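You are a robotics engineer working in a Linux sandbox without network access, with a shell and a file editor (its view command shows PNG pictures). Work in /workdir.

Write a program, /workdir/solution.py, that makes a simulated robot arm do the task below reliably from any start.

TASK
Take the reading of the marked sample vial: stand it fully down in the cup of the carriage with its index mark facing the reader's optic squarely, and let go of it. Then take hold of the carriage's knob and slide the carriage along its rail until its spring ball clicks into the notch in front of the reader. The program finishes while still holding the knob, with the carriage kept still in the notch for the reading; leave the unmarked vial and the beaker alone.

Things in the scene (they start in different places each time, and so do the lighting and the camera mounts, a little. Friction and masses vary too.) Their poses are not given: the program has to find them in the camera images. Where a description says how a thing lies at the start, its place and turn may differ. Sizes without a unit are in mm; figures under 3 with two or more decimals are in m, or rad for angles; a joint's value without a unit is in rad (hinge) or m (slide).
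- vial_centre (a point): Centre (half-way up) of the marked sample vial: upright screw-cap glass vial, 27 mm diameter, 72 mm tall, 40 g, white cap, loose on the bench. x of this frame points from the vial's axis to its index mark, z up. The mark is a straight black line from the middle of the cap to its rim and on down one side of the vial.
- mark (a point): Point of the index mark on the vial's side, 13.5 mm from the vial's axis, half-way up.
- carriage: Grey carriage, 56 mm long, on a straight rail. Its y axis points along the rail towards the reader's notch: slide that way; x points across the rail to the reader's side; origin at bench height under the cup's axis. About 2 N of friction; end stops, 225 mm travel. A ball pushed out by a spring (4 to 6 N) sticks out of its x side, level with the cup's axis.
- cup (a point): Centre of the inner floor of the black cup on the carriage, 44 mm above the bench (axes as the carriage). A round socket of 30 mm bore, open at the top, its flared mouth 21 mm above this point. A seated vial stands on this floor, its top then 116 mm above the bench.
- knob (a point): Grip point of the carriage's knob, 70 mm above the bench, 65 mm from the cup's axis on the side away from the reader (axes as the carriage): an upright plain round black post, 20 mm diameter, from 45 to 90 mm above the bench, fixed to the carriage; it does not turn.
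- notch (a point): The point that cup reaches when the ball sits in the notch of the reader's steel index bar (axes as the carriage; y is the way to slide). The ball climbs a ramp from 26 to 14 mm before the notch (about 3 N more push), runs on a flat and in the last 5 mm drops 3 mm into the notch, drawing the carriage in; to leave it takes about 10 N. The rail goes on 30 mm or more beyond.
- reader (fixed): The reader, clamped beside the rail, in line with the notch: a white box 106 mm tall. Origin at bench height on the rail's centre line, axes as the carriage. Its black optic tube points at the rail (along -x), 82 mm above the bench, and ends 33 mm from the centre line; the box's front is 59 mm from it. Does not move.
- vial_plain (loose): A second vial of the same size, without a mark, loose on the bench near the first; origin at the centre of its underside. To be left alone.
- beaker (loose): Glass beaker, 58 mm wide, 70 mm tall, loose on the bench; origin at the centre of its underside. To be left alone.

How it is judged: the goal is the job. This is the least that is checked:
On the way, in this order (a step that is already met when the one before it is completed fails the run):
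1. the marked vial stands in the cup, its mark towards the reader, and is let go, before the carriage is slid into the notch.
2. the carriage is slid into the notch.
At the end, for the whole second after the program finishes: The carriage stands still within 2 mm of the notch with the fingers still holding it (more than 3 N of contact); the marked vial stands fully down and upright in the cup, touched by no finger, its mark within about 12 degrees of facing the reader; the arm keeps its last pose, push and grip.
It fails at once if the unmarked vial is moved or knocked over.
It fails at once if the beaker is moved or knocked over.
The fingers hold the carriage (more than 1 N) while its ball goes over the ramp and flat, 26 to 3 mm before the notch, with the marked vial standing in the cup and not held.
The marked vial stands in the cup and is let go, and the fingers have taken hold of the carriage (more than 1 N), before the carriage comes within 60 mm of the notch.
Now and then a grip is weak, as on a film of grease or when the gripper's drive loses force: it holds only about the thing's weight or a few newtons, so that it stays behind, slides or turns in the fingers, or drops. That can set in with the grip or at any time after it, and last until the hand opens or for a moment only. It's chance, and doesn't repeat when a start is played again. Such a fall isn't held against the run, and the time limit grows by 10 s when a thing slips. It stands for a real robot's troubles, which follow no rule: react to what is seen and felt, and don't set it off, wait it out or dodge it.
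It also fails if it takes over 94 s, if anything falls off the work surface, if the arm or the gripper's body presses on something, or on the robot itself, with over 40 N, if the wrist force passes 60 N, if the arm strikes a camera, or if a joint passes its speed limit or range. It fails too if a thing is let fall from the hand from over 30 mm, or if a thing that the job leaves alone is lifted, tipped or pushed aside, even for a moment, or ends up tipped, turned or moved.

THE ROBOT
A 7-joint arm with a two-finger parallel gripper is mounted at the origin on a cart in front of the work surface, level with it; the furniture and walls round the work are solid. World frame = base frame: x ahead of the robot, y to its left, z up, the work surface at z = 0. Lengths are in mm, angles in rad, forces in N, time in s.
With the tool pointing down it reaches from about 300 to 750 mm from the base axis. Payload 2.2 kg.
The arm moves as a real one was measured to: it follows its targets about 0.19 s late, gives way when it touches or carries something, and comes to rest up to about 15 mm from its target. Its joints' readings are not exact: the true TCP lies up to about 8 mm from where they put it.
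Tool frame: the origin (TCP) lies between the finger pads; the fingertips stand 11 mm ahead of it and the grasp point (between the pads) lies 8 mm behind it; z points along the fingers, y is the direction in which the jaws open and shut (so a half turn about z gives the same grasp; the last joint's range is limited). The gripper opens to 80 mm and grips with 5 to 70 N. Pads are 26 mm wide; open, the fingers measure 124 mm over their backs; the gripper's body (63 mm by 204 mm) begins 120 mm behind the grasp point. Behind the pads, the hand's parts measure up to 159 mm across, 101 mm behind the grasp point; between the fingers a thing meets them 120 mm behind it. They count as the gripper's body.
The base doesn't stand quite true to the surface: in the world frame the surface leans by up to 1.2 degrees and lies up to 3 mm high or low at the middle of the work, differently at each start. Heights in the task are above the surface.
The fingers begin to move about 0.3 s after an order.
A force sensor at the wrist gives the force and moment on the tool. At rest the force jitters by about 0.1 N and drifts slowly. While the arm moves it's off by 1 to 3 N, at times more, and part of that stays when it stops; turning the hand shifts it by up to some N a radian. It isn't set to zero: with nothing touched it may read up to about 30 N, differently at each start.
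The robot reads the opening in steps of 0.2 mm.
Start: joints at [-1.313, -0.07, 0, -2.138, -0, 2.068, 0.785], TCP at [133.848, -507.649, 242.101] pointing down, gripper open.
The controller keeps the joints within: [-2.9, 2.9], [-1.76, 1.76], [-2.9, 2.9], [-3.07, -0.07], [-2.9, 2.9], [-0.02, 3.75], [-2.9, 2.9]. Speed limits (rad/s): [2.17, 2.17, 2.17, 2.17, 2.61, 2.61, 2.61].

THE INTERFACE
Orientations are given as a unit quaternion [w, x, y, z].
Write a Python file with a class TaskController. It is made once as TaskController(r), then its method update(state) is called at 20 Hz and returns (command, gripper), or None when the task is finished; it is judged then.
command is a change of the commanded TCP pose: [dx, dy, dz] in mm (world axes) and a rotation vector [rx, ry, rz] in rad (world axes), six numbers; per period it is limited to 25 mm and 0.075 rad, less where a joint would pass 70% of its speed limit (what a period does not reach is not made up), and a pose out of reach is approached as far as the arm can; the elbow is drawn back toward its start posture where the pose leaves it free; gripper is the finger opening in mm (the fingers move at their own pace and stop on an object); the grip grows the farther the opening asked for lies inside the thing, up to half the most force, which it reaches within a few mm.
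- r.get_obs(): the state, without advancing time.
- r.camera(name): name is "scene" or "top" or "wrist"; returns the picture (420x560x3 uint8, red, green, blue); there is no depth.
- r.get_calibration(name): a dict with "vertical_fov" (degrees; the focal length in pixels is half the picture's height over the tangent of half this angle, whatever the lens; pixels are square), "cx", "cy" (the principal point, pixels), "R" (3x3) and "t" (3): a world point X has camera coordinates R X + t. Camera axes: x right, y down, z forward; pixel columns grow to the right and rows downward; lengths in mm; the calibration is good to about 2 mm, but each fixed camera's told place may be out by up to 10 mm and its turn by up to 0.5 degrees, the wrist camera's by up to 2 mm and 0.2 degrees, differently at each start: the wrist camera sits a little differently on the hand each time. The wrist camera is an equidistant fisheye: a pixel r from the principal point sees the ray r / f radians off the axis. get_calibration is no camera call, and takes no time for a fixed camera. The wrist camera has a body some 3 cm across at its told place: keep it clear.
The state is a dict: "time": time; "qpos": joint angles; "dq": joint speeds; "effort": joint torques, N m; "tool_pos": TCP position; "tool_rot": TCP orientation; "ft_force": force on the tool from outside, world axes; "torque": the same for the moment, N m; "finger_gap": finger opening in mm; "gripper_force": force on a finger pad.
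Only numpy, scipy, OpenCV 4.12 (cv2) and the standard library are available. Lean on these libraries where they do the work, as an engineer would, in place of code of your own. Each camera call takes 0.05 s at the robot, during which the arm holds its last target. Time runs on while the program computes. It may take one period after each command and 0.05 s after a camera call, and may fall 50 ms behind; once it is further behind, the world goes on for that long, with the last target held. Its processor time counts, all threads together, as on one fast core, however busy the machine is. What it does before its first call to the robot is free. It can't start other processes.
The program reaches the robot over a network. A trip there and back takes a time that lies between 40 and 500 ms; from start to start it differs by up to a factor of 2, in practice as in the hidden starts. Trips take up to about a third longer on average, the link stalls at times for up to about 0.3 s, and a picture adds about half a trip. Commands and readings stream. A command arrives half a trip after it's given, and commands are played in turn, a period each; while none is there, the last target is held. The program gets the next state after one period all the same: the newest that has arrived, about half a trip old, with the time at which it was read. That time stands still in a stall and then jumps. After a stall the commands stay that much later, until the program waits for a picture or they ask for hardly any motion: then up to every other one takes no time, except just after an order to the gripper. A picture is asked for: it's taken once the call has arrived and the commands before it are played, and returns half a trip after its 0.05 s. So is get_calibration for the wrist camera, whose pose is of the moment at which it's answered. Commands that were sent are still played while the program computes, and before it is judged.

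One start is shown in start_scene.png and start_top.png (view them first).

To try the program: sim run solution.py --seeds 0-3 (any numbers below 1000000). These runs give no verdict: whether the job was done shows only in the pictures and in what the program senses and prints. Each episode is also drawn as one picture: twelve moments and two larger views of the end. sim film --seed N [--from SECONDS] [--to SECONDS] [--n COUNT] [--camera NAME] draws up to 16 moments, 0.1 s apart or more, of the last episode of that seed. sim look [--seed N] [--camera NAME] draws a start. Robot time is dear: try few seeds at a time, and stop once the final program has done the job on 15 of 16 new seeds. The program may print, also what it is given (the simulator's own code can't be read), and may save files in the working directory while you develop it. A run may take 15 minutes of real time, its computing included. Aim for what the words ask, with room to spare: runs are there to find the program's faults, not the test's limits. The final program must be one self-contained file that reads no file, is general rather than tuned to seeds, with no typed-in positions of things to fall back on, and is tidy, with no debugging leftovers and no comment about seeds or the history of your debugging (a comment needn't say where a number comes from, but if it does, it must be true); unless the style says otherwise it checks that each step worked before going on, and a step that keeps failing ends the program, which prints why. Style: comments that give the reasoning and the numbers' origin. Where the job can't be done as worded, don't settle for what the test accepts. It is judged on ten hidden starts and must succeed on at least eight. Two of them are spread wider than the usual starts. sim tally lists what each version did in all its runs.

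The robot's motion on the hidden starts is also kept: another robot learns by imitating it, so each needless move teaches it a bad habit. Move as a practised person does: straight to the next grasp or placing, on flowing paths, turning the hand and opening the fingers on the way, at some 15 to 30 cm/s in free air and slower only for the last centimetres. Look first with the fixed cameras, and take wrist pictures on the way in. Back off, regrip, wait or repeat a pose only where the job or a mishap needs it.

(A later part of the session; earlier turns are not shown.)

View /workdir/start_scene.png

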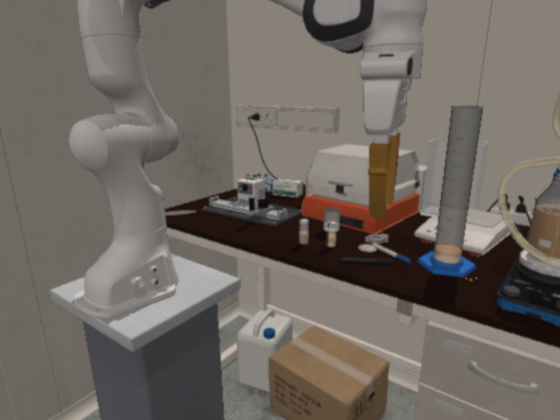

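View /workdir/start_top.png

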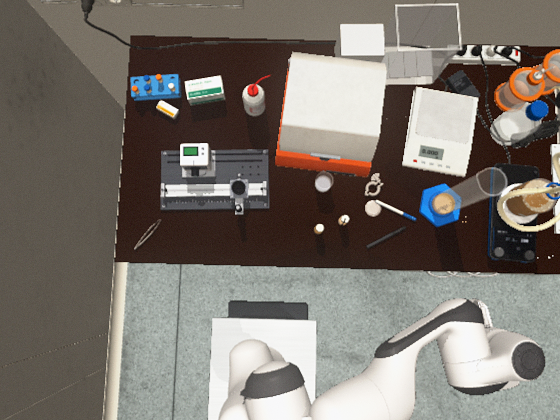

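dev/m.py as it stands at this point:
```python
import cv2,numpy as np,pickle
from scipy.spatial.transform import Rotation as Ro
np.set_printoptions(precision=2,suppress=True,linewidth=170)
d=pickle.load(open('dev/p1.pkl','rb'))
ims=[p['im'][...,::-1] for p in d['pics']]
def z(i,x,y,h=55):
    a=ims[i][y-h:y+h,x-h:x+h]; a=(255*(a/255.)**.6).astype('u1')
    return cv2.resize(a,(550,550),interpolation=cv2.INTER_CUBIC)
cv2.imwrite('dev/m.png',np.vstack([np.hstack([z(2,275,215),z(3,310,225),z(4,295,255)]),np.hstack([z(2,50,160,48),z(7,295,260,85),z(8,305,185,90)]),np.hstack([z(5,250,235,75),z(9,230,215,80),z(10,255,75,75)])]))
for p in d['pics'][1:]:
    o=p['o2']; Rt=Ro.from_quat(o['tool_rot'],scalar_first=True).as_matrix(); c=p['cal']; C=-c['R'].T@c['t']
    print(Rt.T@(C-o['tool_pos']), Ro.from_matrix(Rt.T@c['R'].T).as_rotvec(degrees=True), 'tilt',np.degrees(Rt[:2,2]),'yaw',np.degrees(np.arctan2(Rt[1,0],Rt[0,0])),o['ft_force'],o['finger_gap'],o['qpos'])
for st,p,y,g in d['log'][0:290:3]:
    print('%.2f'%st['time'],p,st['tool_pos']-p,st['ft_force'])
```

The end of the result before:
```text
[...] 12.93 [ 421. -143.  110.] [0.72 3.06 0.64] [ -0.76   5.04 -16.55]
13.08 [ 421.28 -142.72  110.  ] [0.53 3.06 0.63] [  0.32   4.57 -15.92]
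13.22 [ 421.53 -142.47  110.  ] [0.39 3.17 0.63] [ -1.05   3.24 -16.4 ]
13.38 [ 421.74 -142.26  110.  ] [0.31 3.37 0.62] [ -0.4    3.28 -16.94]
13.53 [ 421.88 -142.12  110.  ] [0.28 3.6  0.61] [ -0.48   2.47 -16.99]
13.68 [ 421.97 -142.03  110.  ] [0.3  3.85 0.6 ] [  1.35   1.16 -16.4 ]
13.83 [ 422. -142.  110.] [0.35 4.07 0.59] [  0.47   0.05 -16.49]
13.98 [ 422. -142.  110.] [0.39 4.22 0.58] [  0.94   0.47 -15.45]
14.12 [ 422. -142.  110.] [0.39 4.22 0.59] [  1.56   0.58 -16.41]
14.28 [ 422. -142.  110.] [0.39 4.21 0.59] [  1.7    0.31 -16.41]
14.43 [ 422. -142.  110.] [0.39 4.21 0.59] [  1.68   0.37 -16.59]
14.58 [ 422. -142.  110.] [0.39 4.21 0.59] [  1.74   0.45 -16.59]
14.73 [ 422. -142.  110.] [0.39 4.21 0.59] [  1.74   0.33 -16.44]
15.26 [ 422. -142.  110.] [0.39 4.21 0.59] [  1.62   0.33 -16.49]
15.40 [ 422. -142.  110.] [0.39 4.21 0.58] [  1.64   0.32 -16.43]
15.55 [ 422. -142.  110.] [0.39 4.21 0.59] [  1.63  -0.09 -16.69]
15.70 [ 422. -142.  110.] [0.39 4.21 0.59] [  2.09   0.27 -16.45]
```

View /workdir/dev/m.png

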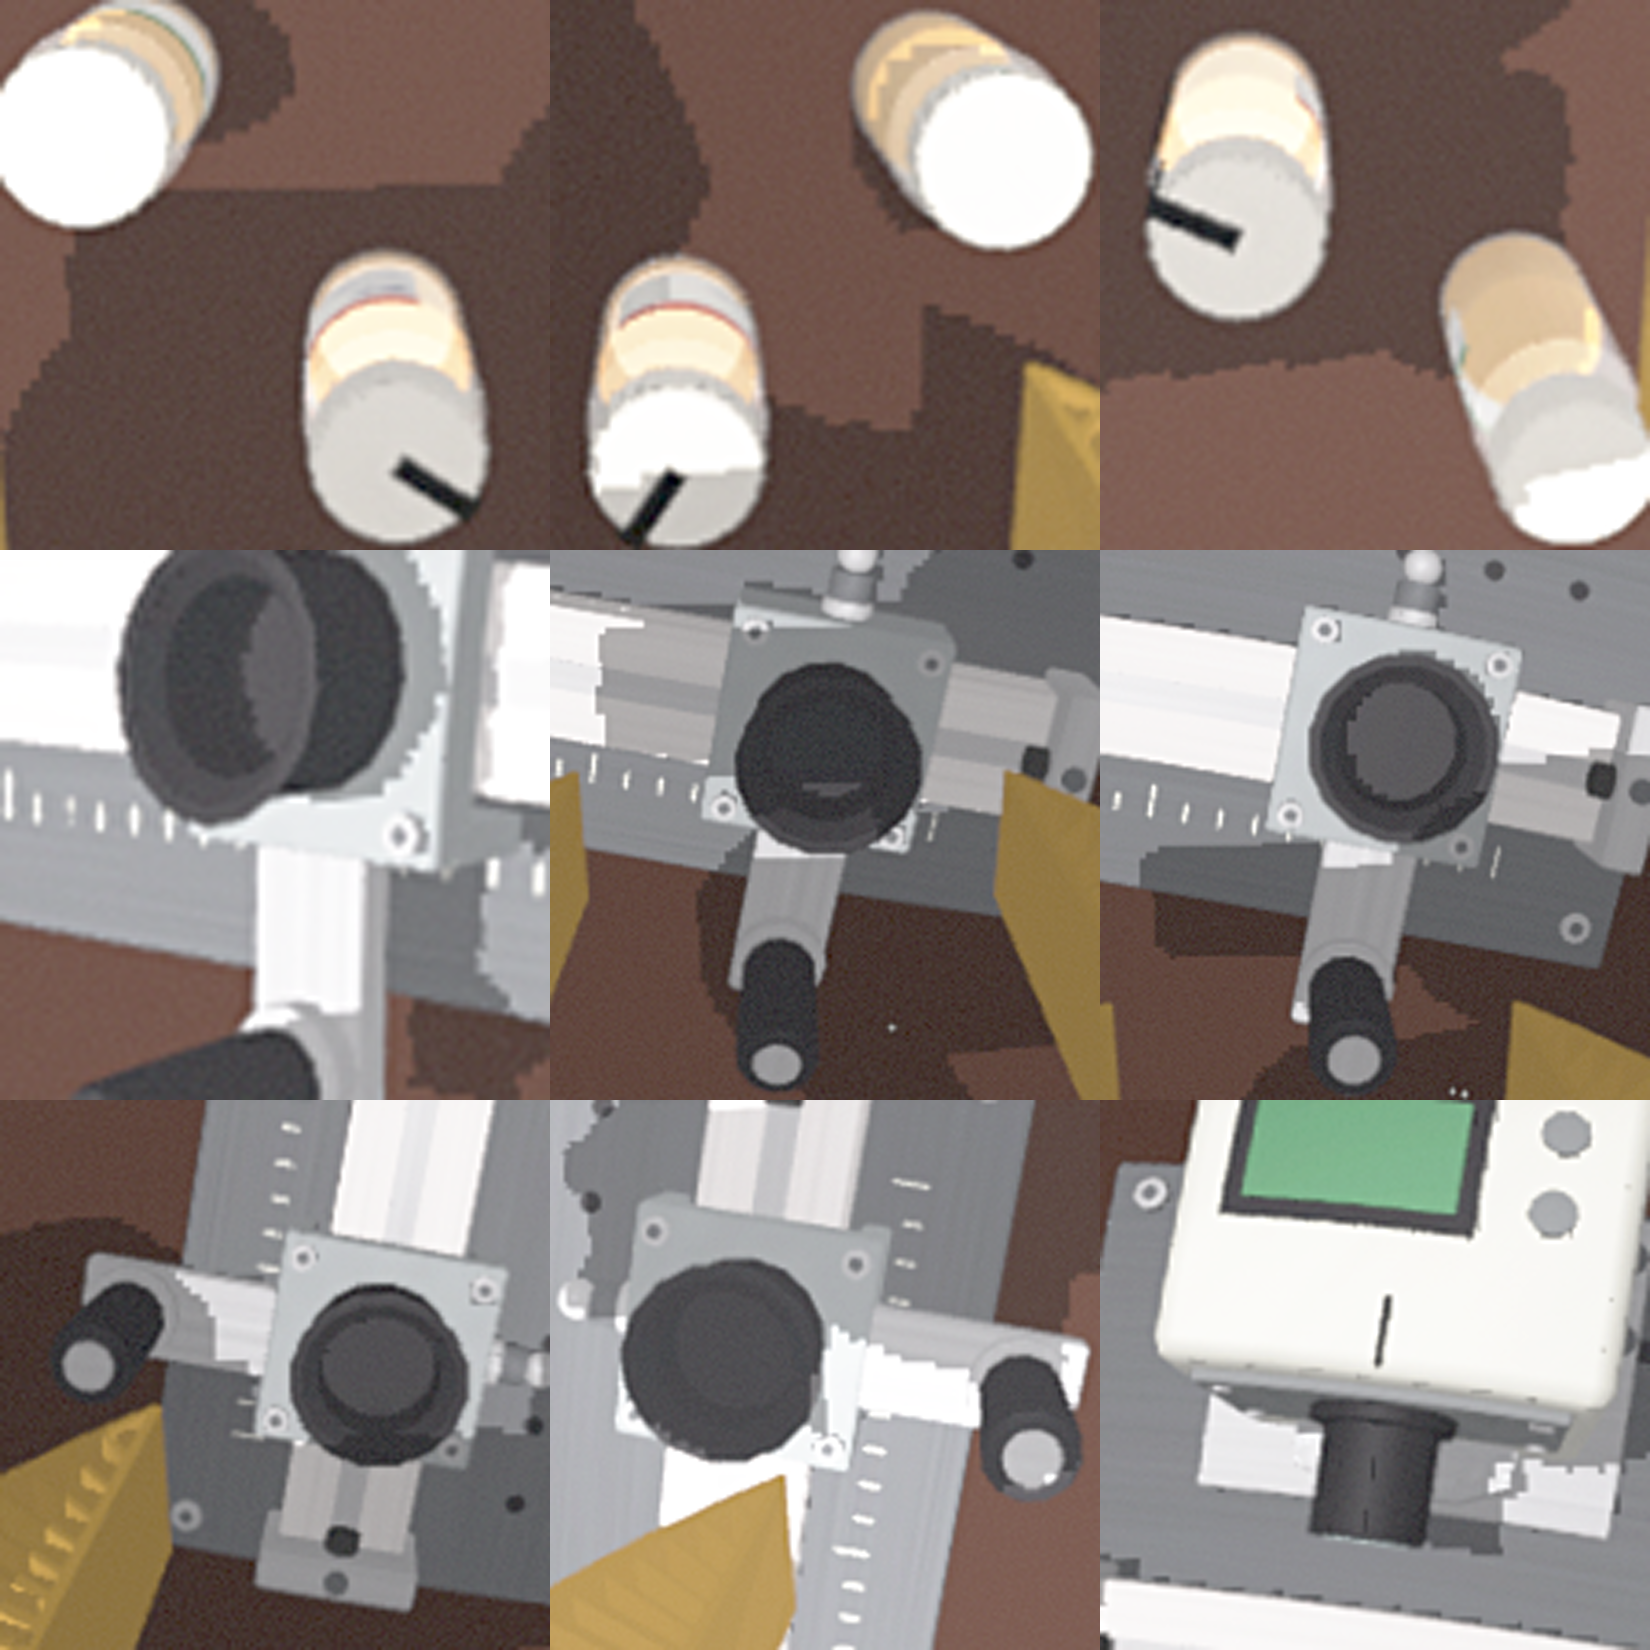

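```bash
cd /workdir; cat > dev/fit.py <<'E'
import cv2,numpy as np,pickle
from scipy.optimize import least_squares
from scipy import signal
np.set_printoptions(precision=2,suppress=True,linewidth=170)
d=pickle.load(open('dev/p1.pkl','rb')); L=d['log']
t=np.array([l[0]['time'] for l in L]); P=np.array([l[1] for l in L]); M=np.array([l[0]['tool_pos'] for l in L])
t=t+np.arange(len(t))*1e-6
# command issued at update i is P[i+1]
tt=np.arange(0,t[-1],.005)
idx=np.clip(np.searchsorted(t,tt,'right'),0,len(t)-1); U=P[idx]
def model(x):
    y=U-U[0]
    for tau in x[1:]:
        a=np.exp(-.005/abs(tau)); y=signal.lfilter([1-a],[1,-a],y,axis=0)
    return np.stack([np.interp(t-x[0],tt,y[:,k]) for k in range(3)],1)+U[0]
for x0 in ([.2,.1],[.15,.1,.05]):
    r=least_squares(lambda x:np.diff(M-model(x),axis=0).ravel(),x0,diff_step=.05,loss='soft_l1'); print(r.x*1000,r.cost)
E=M-model(r.x)
for i in list(range(0,125,4))+list(range(340,len(t),4)): print('%.2f'%t[i],P[i],E[i])
E
python3 dev/fit.py
cat > dev/m.py <<'E'
import cv2,numpy as np,pickle
d=pickle.load(open('dev/p1.pkl','rb'))
def proj(c,X):
    f=210/np.tan(np.radians(c['vertical_fov']/2)); P=X@c['R'].T+c['t']; r=np.hypot(P[...,0],P[...,1]); k=f*np.arctan2(r,P[...,2])/r
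    return (k*P[...,0]+c['cx']).astype('f4'),(k*P[...,1]+c['cy']).astype('f4')
xs=np.arange(720,420,-0.5); ys=np.arange(380,-40,-0.5)
Y,X=np.meshgrid(ys,xs); o=[]
for i,z in [(5,25),(10,25),(5,106),(6,106)]:
    p=d['pics'][i]; a=cv2.remap(p['im'],*proj(p['cal'],np.stack([X,Y,0*X+z],-1)),cv2.INTER_CUBIC)[...,::-1].copy(); o.append(a)
cv2.imwrite('dev/m.png',np.vstack([np.hstack(o[:2]),np.hstack(o[2:])]))
E
python3 dev/m.py
```

View /workdir/dev/m.png

```text
[283.48  91.63] 81.5107959666867
[245.68  66.21  66.35] 78.44709548930078
0.00 [ 133.94 -507.79  241.87] [-0.01 -0.02  0.  ]
0.38 [ 134.71 -506.81  241.67] [-0.01 -0.02  0.  ]
0.58 [ 139.47 -500.76  240.48] [-0.08 -0.13  0.02]
0.78 [ 150.62 -486.6   237.7 ] [ 0.31 -1.49 -0.  ]
0.98 [ 169.04 -463.21  233.11] [ 2.56 -2.86 -2.77]
1.18 [ 194.39 -431.02  226.78] [ 4.59 -2.67 -4.9 ]
1.38 [ 225.38 -391.67  219.05] [ 6.68 -2.34 -4.68]
1.58 [ 260.02 -347.69  210.41] [ 7.71 -1.88 -4.26]
1.78 [ 295.92 -302.1   201.45] [ 9.81  0.49 -4.26]
1.98 [ 330.56 -258.12  192.81] [10.71  2.95 -4.03]
2.18 [ 361.54 -218.77  185.08] [10.23  5.14 -3.71]
2.38 [ 386.89 -186.58  178.76] [ 8.01  5.96 -2.77]
2.58 [ 405.32 -163.19  174.16] [3.82 5.7  0.67]
2.78 [ 416.46 -149.03  171.38] [-0.94  4.59  1.27]
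2.98 [ 421.23 -142.98  170.19] [-5.31  3.79 -1.03]
3.18 [ 422. -142.  170.] [-6.44  3.23 -1.46]
3.38 [ 422. -142.  170.] [-6.24  3.17 -1.36]
3.58 [ 422. -142.  170.] [-6.26  2.73 -1.26]
3.78 [ 422. -142.  170.] [-6.09  3.19 -1.16]
3.98 [ 422. -142.  170.] [-5.79  4.   -1.07]
4.55 [ 422.   -142.    166.52] [-5.34  5.15 -1.04]
4.76 [ 422.   -142.    150.95] [-4.93  5.28 -0.82]
4.95 [ 422.   -142.    129.05] [-2.4   4.71  1.54]
5.15 [ 422.   -142.    113.48] [-0.16  3.65  1.74]
5.35 [ 422. -142.  110.] [-0.72  3.49 -0.25]
5.55 [ 422. -142.  110.] [-0.8   3.59 -1.06]
5.75 [ 422. -142.  110.] [-0.43  3.61 -0.25]
5.96 [ 422. -142.  110.] [-0.26  3.7   0.11]
6.16 [ 422. -142.  110.] [-0.25  3.64  0.18]
6.73 [ 423. -141.  110.] [-0.71  3.16  0.25]
6.93 [ 423. -141.  110.] [-0.72  3.51  0.28]
7.13 [ 423. -141.  110.] [-0.74  3.8   0.31]
18.68 [ 427.85 -129.84  113.48] [0.59 5.08 0.45]
18.88 [ 438.47 -107.75  119.78] [-0.24  4.59 -0.75]
19.08 [454.06 -75.34 129.05] [-1.67  4.67 -3.76]
19.28 [472.5 -37.  140. ] [ 0.39  3.69 -4.61]
19.48 [490.94   1.34 150.95] [ 0.86  4.82 -2.37]
19.68 [506.53  33.75 160.22] [-0.13  5.8   0.92]
19.88 [517.15  55.84 166.52] [-0.88  6.31  1.85]
20.08 [522.14  66.2  169.49] [-1.45  5.54  1.12]
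20.28 [523.  68. 170.] [-1.46  4.04 -0.16]
20.48 [523.  68. 170.] [-1.2   2.87 -1.62]
20.68 [523.  68. 170.] [-1.04  1.64 -2.4 ]
20.88 [523.  68. 170.] [-1.    0.81 -2.52]
21.08 [523.  68. 170.] [-1.    0.91 -2.5 ]
21.65 [523.  68. 170.] [-1.01  0.97 -2.51]
21.85 [523.  68. 170.] [-0.99  0.81 -2.51]
22.05 [523.  68. 170.] [-0.98  0.76 -2.52]
22.26 [523.  68. 170.] [-0.98  0.79 -2.52]
22.45 [523.  68. 170.] [-0.98  0.88 -2.51]
22.66 [523.  68. 170.] [-1.    1.   -2.51]
22.86 [523.  68. 170.] [-1.1   1.07 -2.55]
23.06 [523.  68. 170.] [-1.3   1.09 -2.61]
23.26 [523.  68. 170.] [-1.52  1.05 -2.68]
23.45 [523.  68. 170.] [-1.69  0.96 -2.74]
23.65 [523.  68. 170.] [-1.77  0.82 -2.77]
23.85 [523.  68. 170.] [-1.78  0.66 -2.78]
24.06 [523.  68. 170.] [-1.77  0.59 -2.78]
24.25 [523.  68. 170.] [-1.77  0.59 -2.78]
24.83 [523.    68.   167.39] [-1.77  0.6  -2.74]
25.03 [523.    68.   155.72] [-1.84  0.55 -2.64]
25.23 [523.    68.   139.28] [-3.11  0.44 -1.4 ]
25.43 [523.    68.   127.61] [-3.99  0.38  0.48]
25.63 [523.  68. 125.] [-2.22  0.67 -0.26]
25.83 [523.  68. 125.] [-1.87  0.79 -1.37]
26.03 [523.  68. 125.] [-1.57  0.86 -0.57]
26.23 [523.  68. 125.] [-1.48  0.89 -0.34]
26.43 [523.  68. 125.] [-1.47  0.85 -0.33]
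26.92 [519.24  68.87 125.  ] [-1.4   0.8  -0.33]
27.22 [502.37  72.76 125.  ] [ 2.16 -0.03 -0.33]
27.42 [478.63  78.24 125.  ] [12.45 -2.25 -0.38]
27.62 [461.76  82.13 125.  ] [22.56 -3.47 -3.79]
27.82 [458.  83. 125.] [27.37 -3.56 -7.88]
28.01 [458.  83. 125.] [18.63 -1.58 -7.46]
28.22 [458.  83. 125.] [ 6.45 -0.14 -5.15]
28.42 [458.  83. 125.] [ 2.94 -0.62 -3.95]
28.61 [458.  83. 125.] [ 2.69 -0.68 -4.1 ]
29.40 [458.  83. 125.] [ 2.64 -0.29 -4.12]
29.59 [458.  83. 125.] [ 2.64 -0.26 -4.12]
29.80 [458.  83. 125.] [ 2.63 -0.22 -4.12]
30.00 [458.  83. 125.] [ 2.62 -0.22 -4.13]
30.15 [458.  83. 125.] [ 2.57 -0.23 -4.17]
30.39 [458.  83. 125.] [ 2.35 -0.04 -4.3 ]
30.60 [458.  83. 125.] [ 2.22  0.15 -4.38]
30.80 [458.  83. 125.] [ 1.99  1.11 -4.42]
30.99 [458.  83. 125.] [ 1.7   1.93 -4.53]
31.19 [458.  83. 125.] [ 1.64  1.74 -4.6 ]
31.40 [458.  83. 125.] [ 1.63  1.58 -4.63]
31.60 [458.  83. 125.] [ 1.62  1.58 -4.63]
31.79 [458.  83. 125.] [ 1.62  1.58 -4.64]
32.00 [458.  83. 125.] [ 1.62  1.58 -4.64]
32.75 [458.36  84.   125.21] [ 1.61  1.56 -4.65]
32.94 [460.43  89.78 126.45] [ 1.56  1.43 -4.67]
33.14 [464.85 102.08 129.08] [ 0.47  0.65 -5.16]
33.35 [471.33 120.14 132.94] [-3.24  0.98 -6.33]
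33.54 [479.  141.5 137.5] [-4.17  1.47 -4.08]
33.75 [486.67 162.86 142.06] [-3.7   2.31 -0.62]
33.95 [493.15 180.92 145.92] [-4.2   3.04  0.06]
34.15 [497.57 193.22 148.55] [-4.19  3.36 -0.17]
34.35 [499.64 199.   149.79] [-3.91  3.19 -0.69]
34.54 [500. 200. 150.] [-3.46  2.33 -1.4 ]
34.75 [500. 200. 150.] [-3.01  1.53 -2.16]
34.95 [500. 200. 150.] [-3.02  1.6  -2.53]
35.14 [500. 200. 150.] [-3.23  2.03 -2.55]
35.35 [500. 200. 150.] [-3.22  2.03 -2.55]
35.92 [500. 200. 150.] [-3.17  1.91 -2.56]
36.13 [500. 200. 150.] [-3.12  1.8  -2.56]
36.33 [500. 200. 150.] [-3.1   1.75 -2.57]
36.52 [500. 200. 150.] [-3.08  1.72 -2.57]
36.73 [500. 200. 150.] [-3.06  1.66 -2.58]
36.93 [500. 200. 150.] [-3.03  1.61 -2.58]
```

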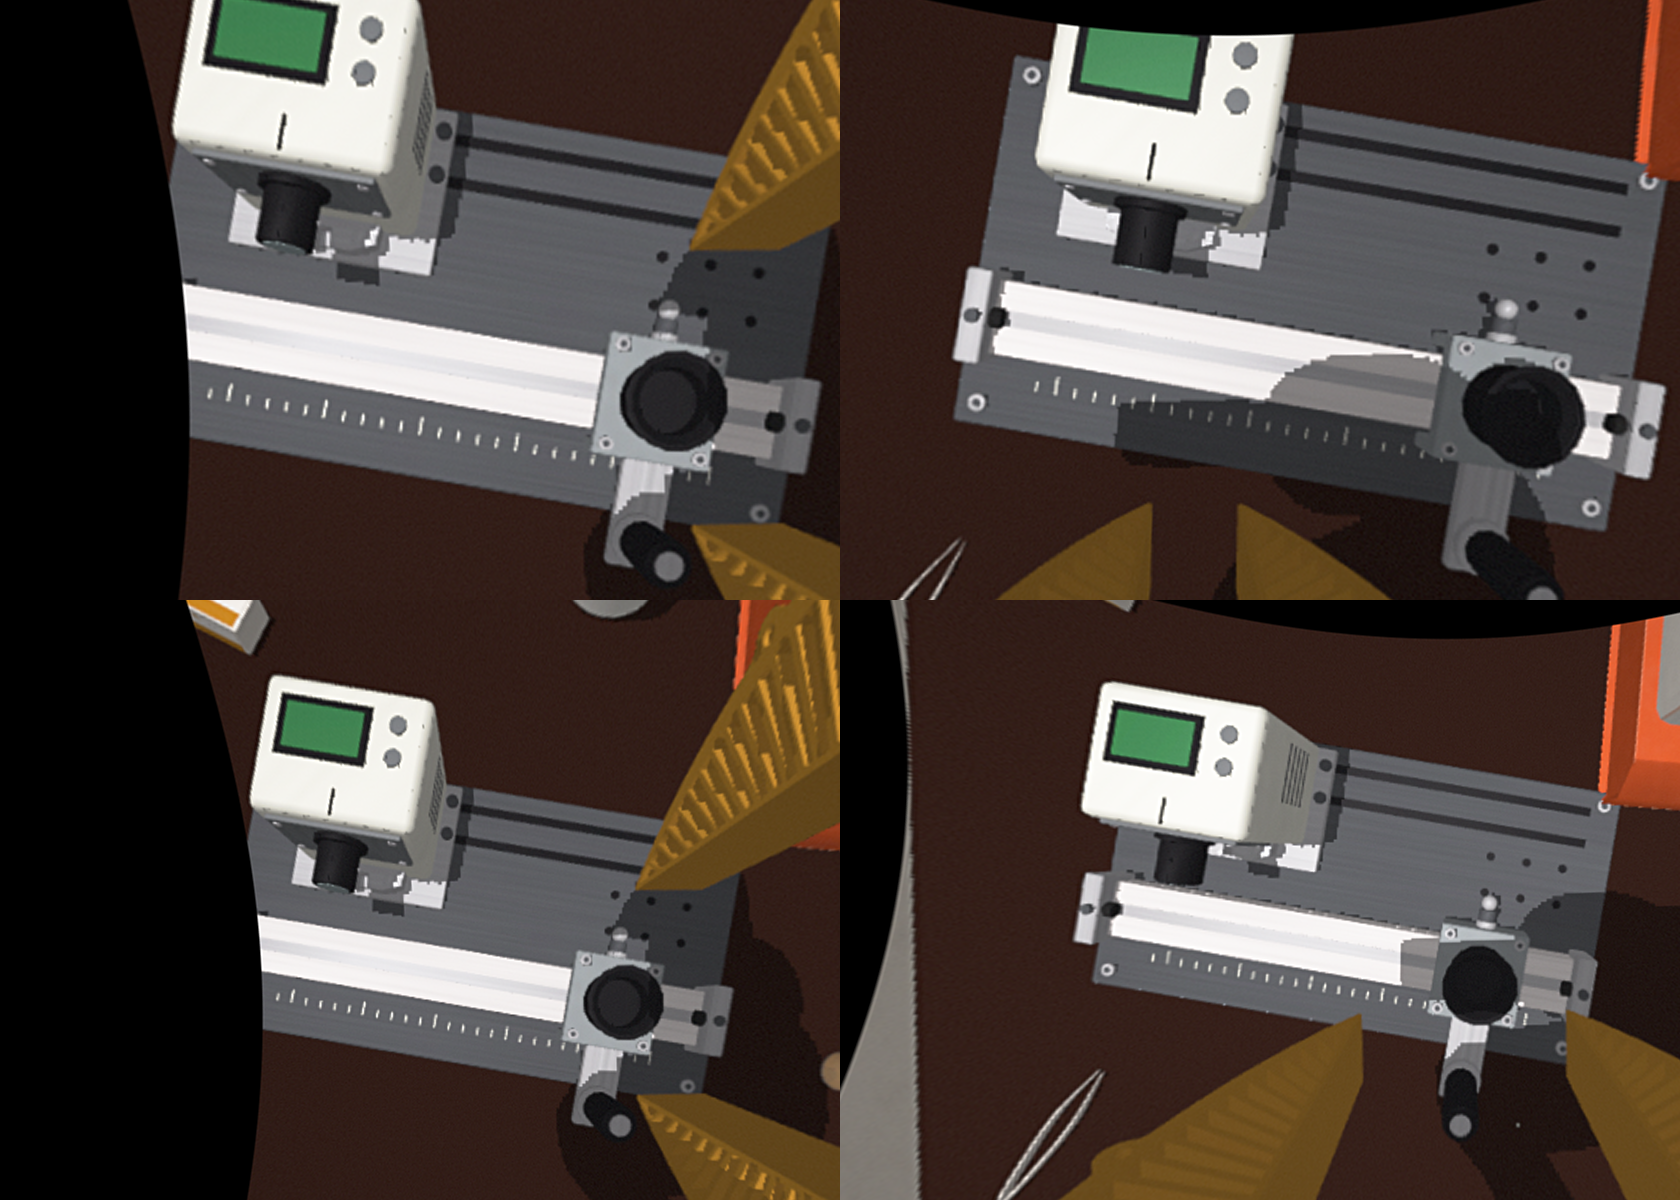

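```bash
cd /workdir; cat > dev/meas.py <<'E'
import cv2,numpy as np,pickle
from scipy.optimize import least_squares
from scipy import ndimage as ni
np.set_printoptions(precision=2,suppress=True,linewidth=170)
d=pickle.load(open('dev/p1.pkl','rb'))
def proj(c,X):
    f=210/np.tan(np.radians(c['vertical_fov']/2)); P=X@c['R'].T+c['t']; r=np.hypot(P[...,0],P[...,1]); k=f*np.arctan2(r,P[...,2])/r
    return np.stack([k*P[...,0]+c['cx'],k*P[...,1]+c['cy']],-1)
A=np.linspace(0,2*np.pi,72,endpoint=False); C=np.stack([np.cos(A),np.sin(A),0*A],1)
def outline(c,p,rings):
    Q=proj(c,np.vstack([p+C*r+[0,0,z] for z,r in rings]))
    N=C[:,:2]; i=np.argmax(Q@N.T,0); return Q[i],N,i//72
def edges(g,Q,N,w):
    s=np.arange(-w,w+.01,.25); P=Q[:,None]+s[None,:,None]*N[:,None]
    v=ni.map_coordinates(g,[P[...,1],P[...,0]],order=1); dv=ni.gaussian_filter1d(v,2.5,axis=1,order=1)
    k=np.argmax(dv,1); return P[np.arange(len(k)),k],dv.max(1)*4
def fit(ids,p0,ringf,x0,sign,name):
    x=np.r_[x0,np.tile(p0,len(ids))].astype(float); n=len(x0)
    for w in [10,6,4,2.5,2.5]:
        E=[]
        for j,i in enumerate(ids):
            p=d['pics'][i]; Q,N,_=outline(p['cal'],x[n+3*j:n+3*j+3],ringf(x[:n])); E.append(edges(sign*p['im'][...,2].astype('f4'),Q,N,w))
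        def res(x):
            o=[]
            for j,i in enumerate(ids):
                Q,N,_=outline(d['pics'][i]['cal'],x[n+3*j:n+3*j+3],ringf(x[:n])); o.append(((E[j][0]-Q)*N).sum(1)*(E[j][1]>5))
            P=x[n:].reshape(-1,3); o.append(((P-P.mean(0))*.7).ravel()); o.append((x[:n]-x0)*(.05 if w<5 else 1)); o.append([(P[:,2].mean()-p0[2])*.05])
            return np.concatenate(o)
        r=least_squares(res,x,loss='cauchy',f_scale=.5); x=r.x
    print(name,x[:n],np.median(abs(r.fun))); print(x[n:].reshape(-1,3)); T=[]
    for j,i in enumerate(ids):
        p=d['pics'][i]; Q,N,_=outline(p['cal'],x[n+3*j:n+3*j+3],ringf(x[:n])); m=Q.mean(0)
        M=np.array([[3,0,135-3*m[0]],[0,3,135-3*m[1]]]); a=cv2.warpAffine(p['im'][...,::-1],M,(270,270),flags=cv2.INTER_CUBIC); a=(255*(a/255)**.6).astype('u1')
        for q in Q: cv2.circle(a,tuple(np.int32(np.round(M@np.r_[q,1]))),1,(0,0,255),-1)
        T.append(a)
    while len(T)<6:T.append(0*a)
    return np.hstack(T)
o=[fit([5,6,7,8,9,10],[522,70,0],lambda x:[(65,x[0]),(x[2],x[1])],[22,19,40],-1,'cup'),
fit([1,2,3,4],[421,-144,0],lambda x:[(72,x[0]),(0,x[1]),(52,x[1])],[12.5,13.5],1,'vial'),
fit([5,6,7,8,9,10],[458,82,0],lambda x:[(90,x[0])],[7],1,'knob')]
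cv2.imwrite('dev/m.png',np.vstack(o))
E
python3 dev/meas.py
```

View /workdir/dev/m.png

```text
cup [28.49 19.   40.  ] 0.0
[[521.28  71.05 -13.4 ]
 [520.73  72.81 -13.34]
 [521.09  73.94 -13.69]
 [519.79  76.43 -13.58]
 [521.44  70.16 -13.26]
 [523.4   73.48 -13.42]]
vial [12.06 20.22] 0.0
[[ 415.45 -137.02  -13.64]
 [ 416.9  -143.83  -13.88]
 [ 415.98 -148.22  -13.68]
 [ 416.   -147.49  -13.72]]
knob [8.8] 0.0
[[462.62  76.25   0.49]
 [462.19  73.93   0.78]
 [462.03  74.51   1.26]
 [465.22  75.14   0.63]
 [458.08  75.27   0.79]
 [463.87  75.17   0.53]]
```

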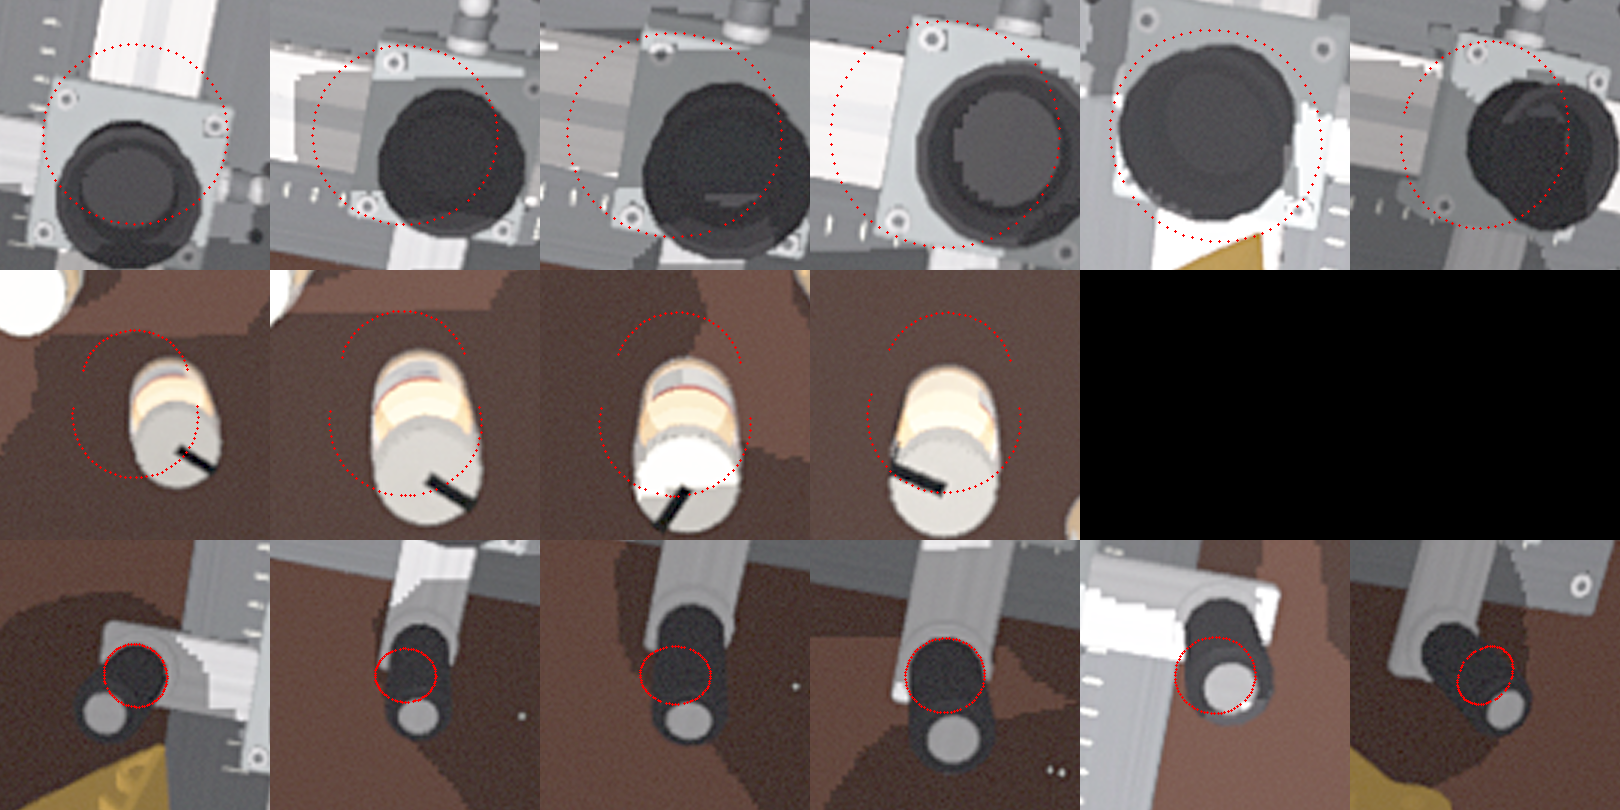

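```bash
cd /workdir; sed -i 's/edges(sign\*p/edges(-sign*p/; s/\[522,70,0\]/[519,64,0]/; s/\[421,-144,0\]/[416,-146,0]/; s/\[458,82,0\]/[455,75,0]/' dev/meas.py; python3 dev/meas.py
```

View /workdir/dev/m.png

```text
cup [21.23 18.74 40.94] 0.2380967258691863
[[519.17  57.49  10.28]
 [517.65  59.11  10.7 ]
 [518.11  60.09  10.72]
 [517.56  62.73  11.74]
 [518.35  63.97  10.3 ]
 [522.1   62.64  12.23]]
vial [13.83 15.21] 0.22776144558996295
[[ 404.44 -150.68  -36.97]
 [ 403.85 -149.9   -29.77]
 [ 418.66 -164.46  -31.15]
 [ 432.64 -150.4   -28.66]]
knob [5.56] 0.010960598746841289
[[455.9   68.39  10.19]
 [454.06  70.06  10.33]
 [454.42  70.94  10.16]
 [454.    73.43   9.98]
 [455.19  75.09  10.  ]
 [457.5   72.07   9.98]]
```

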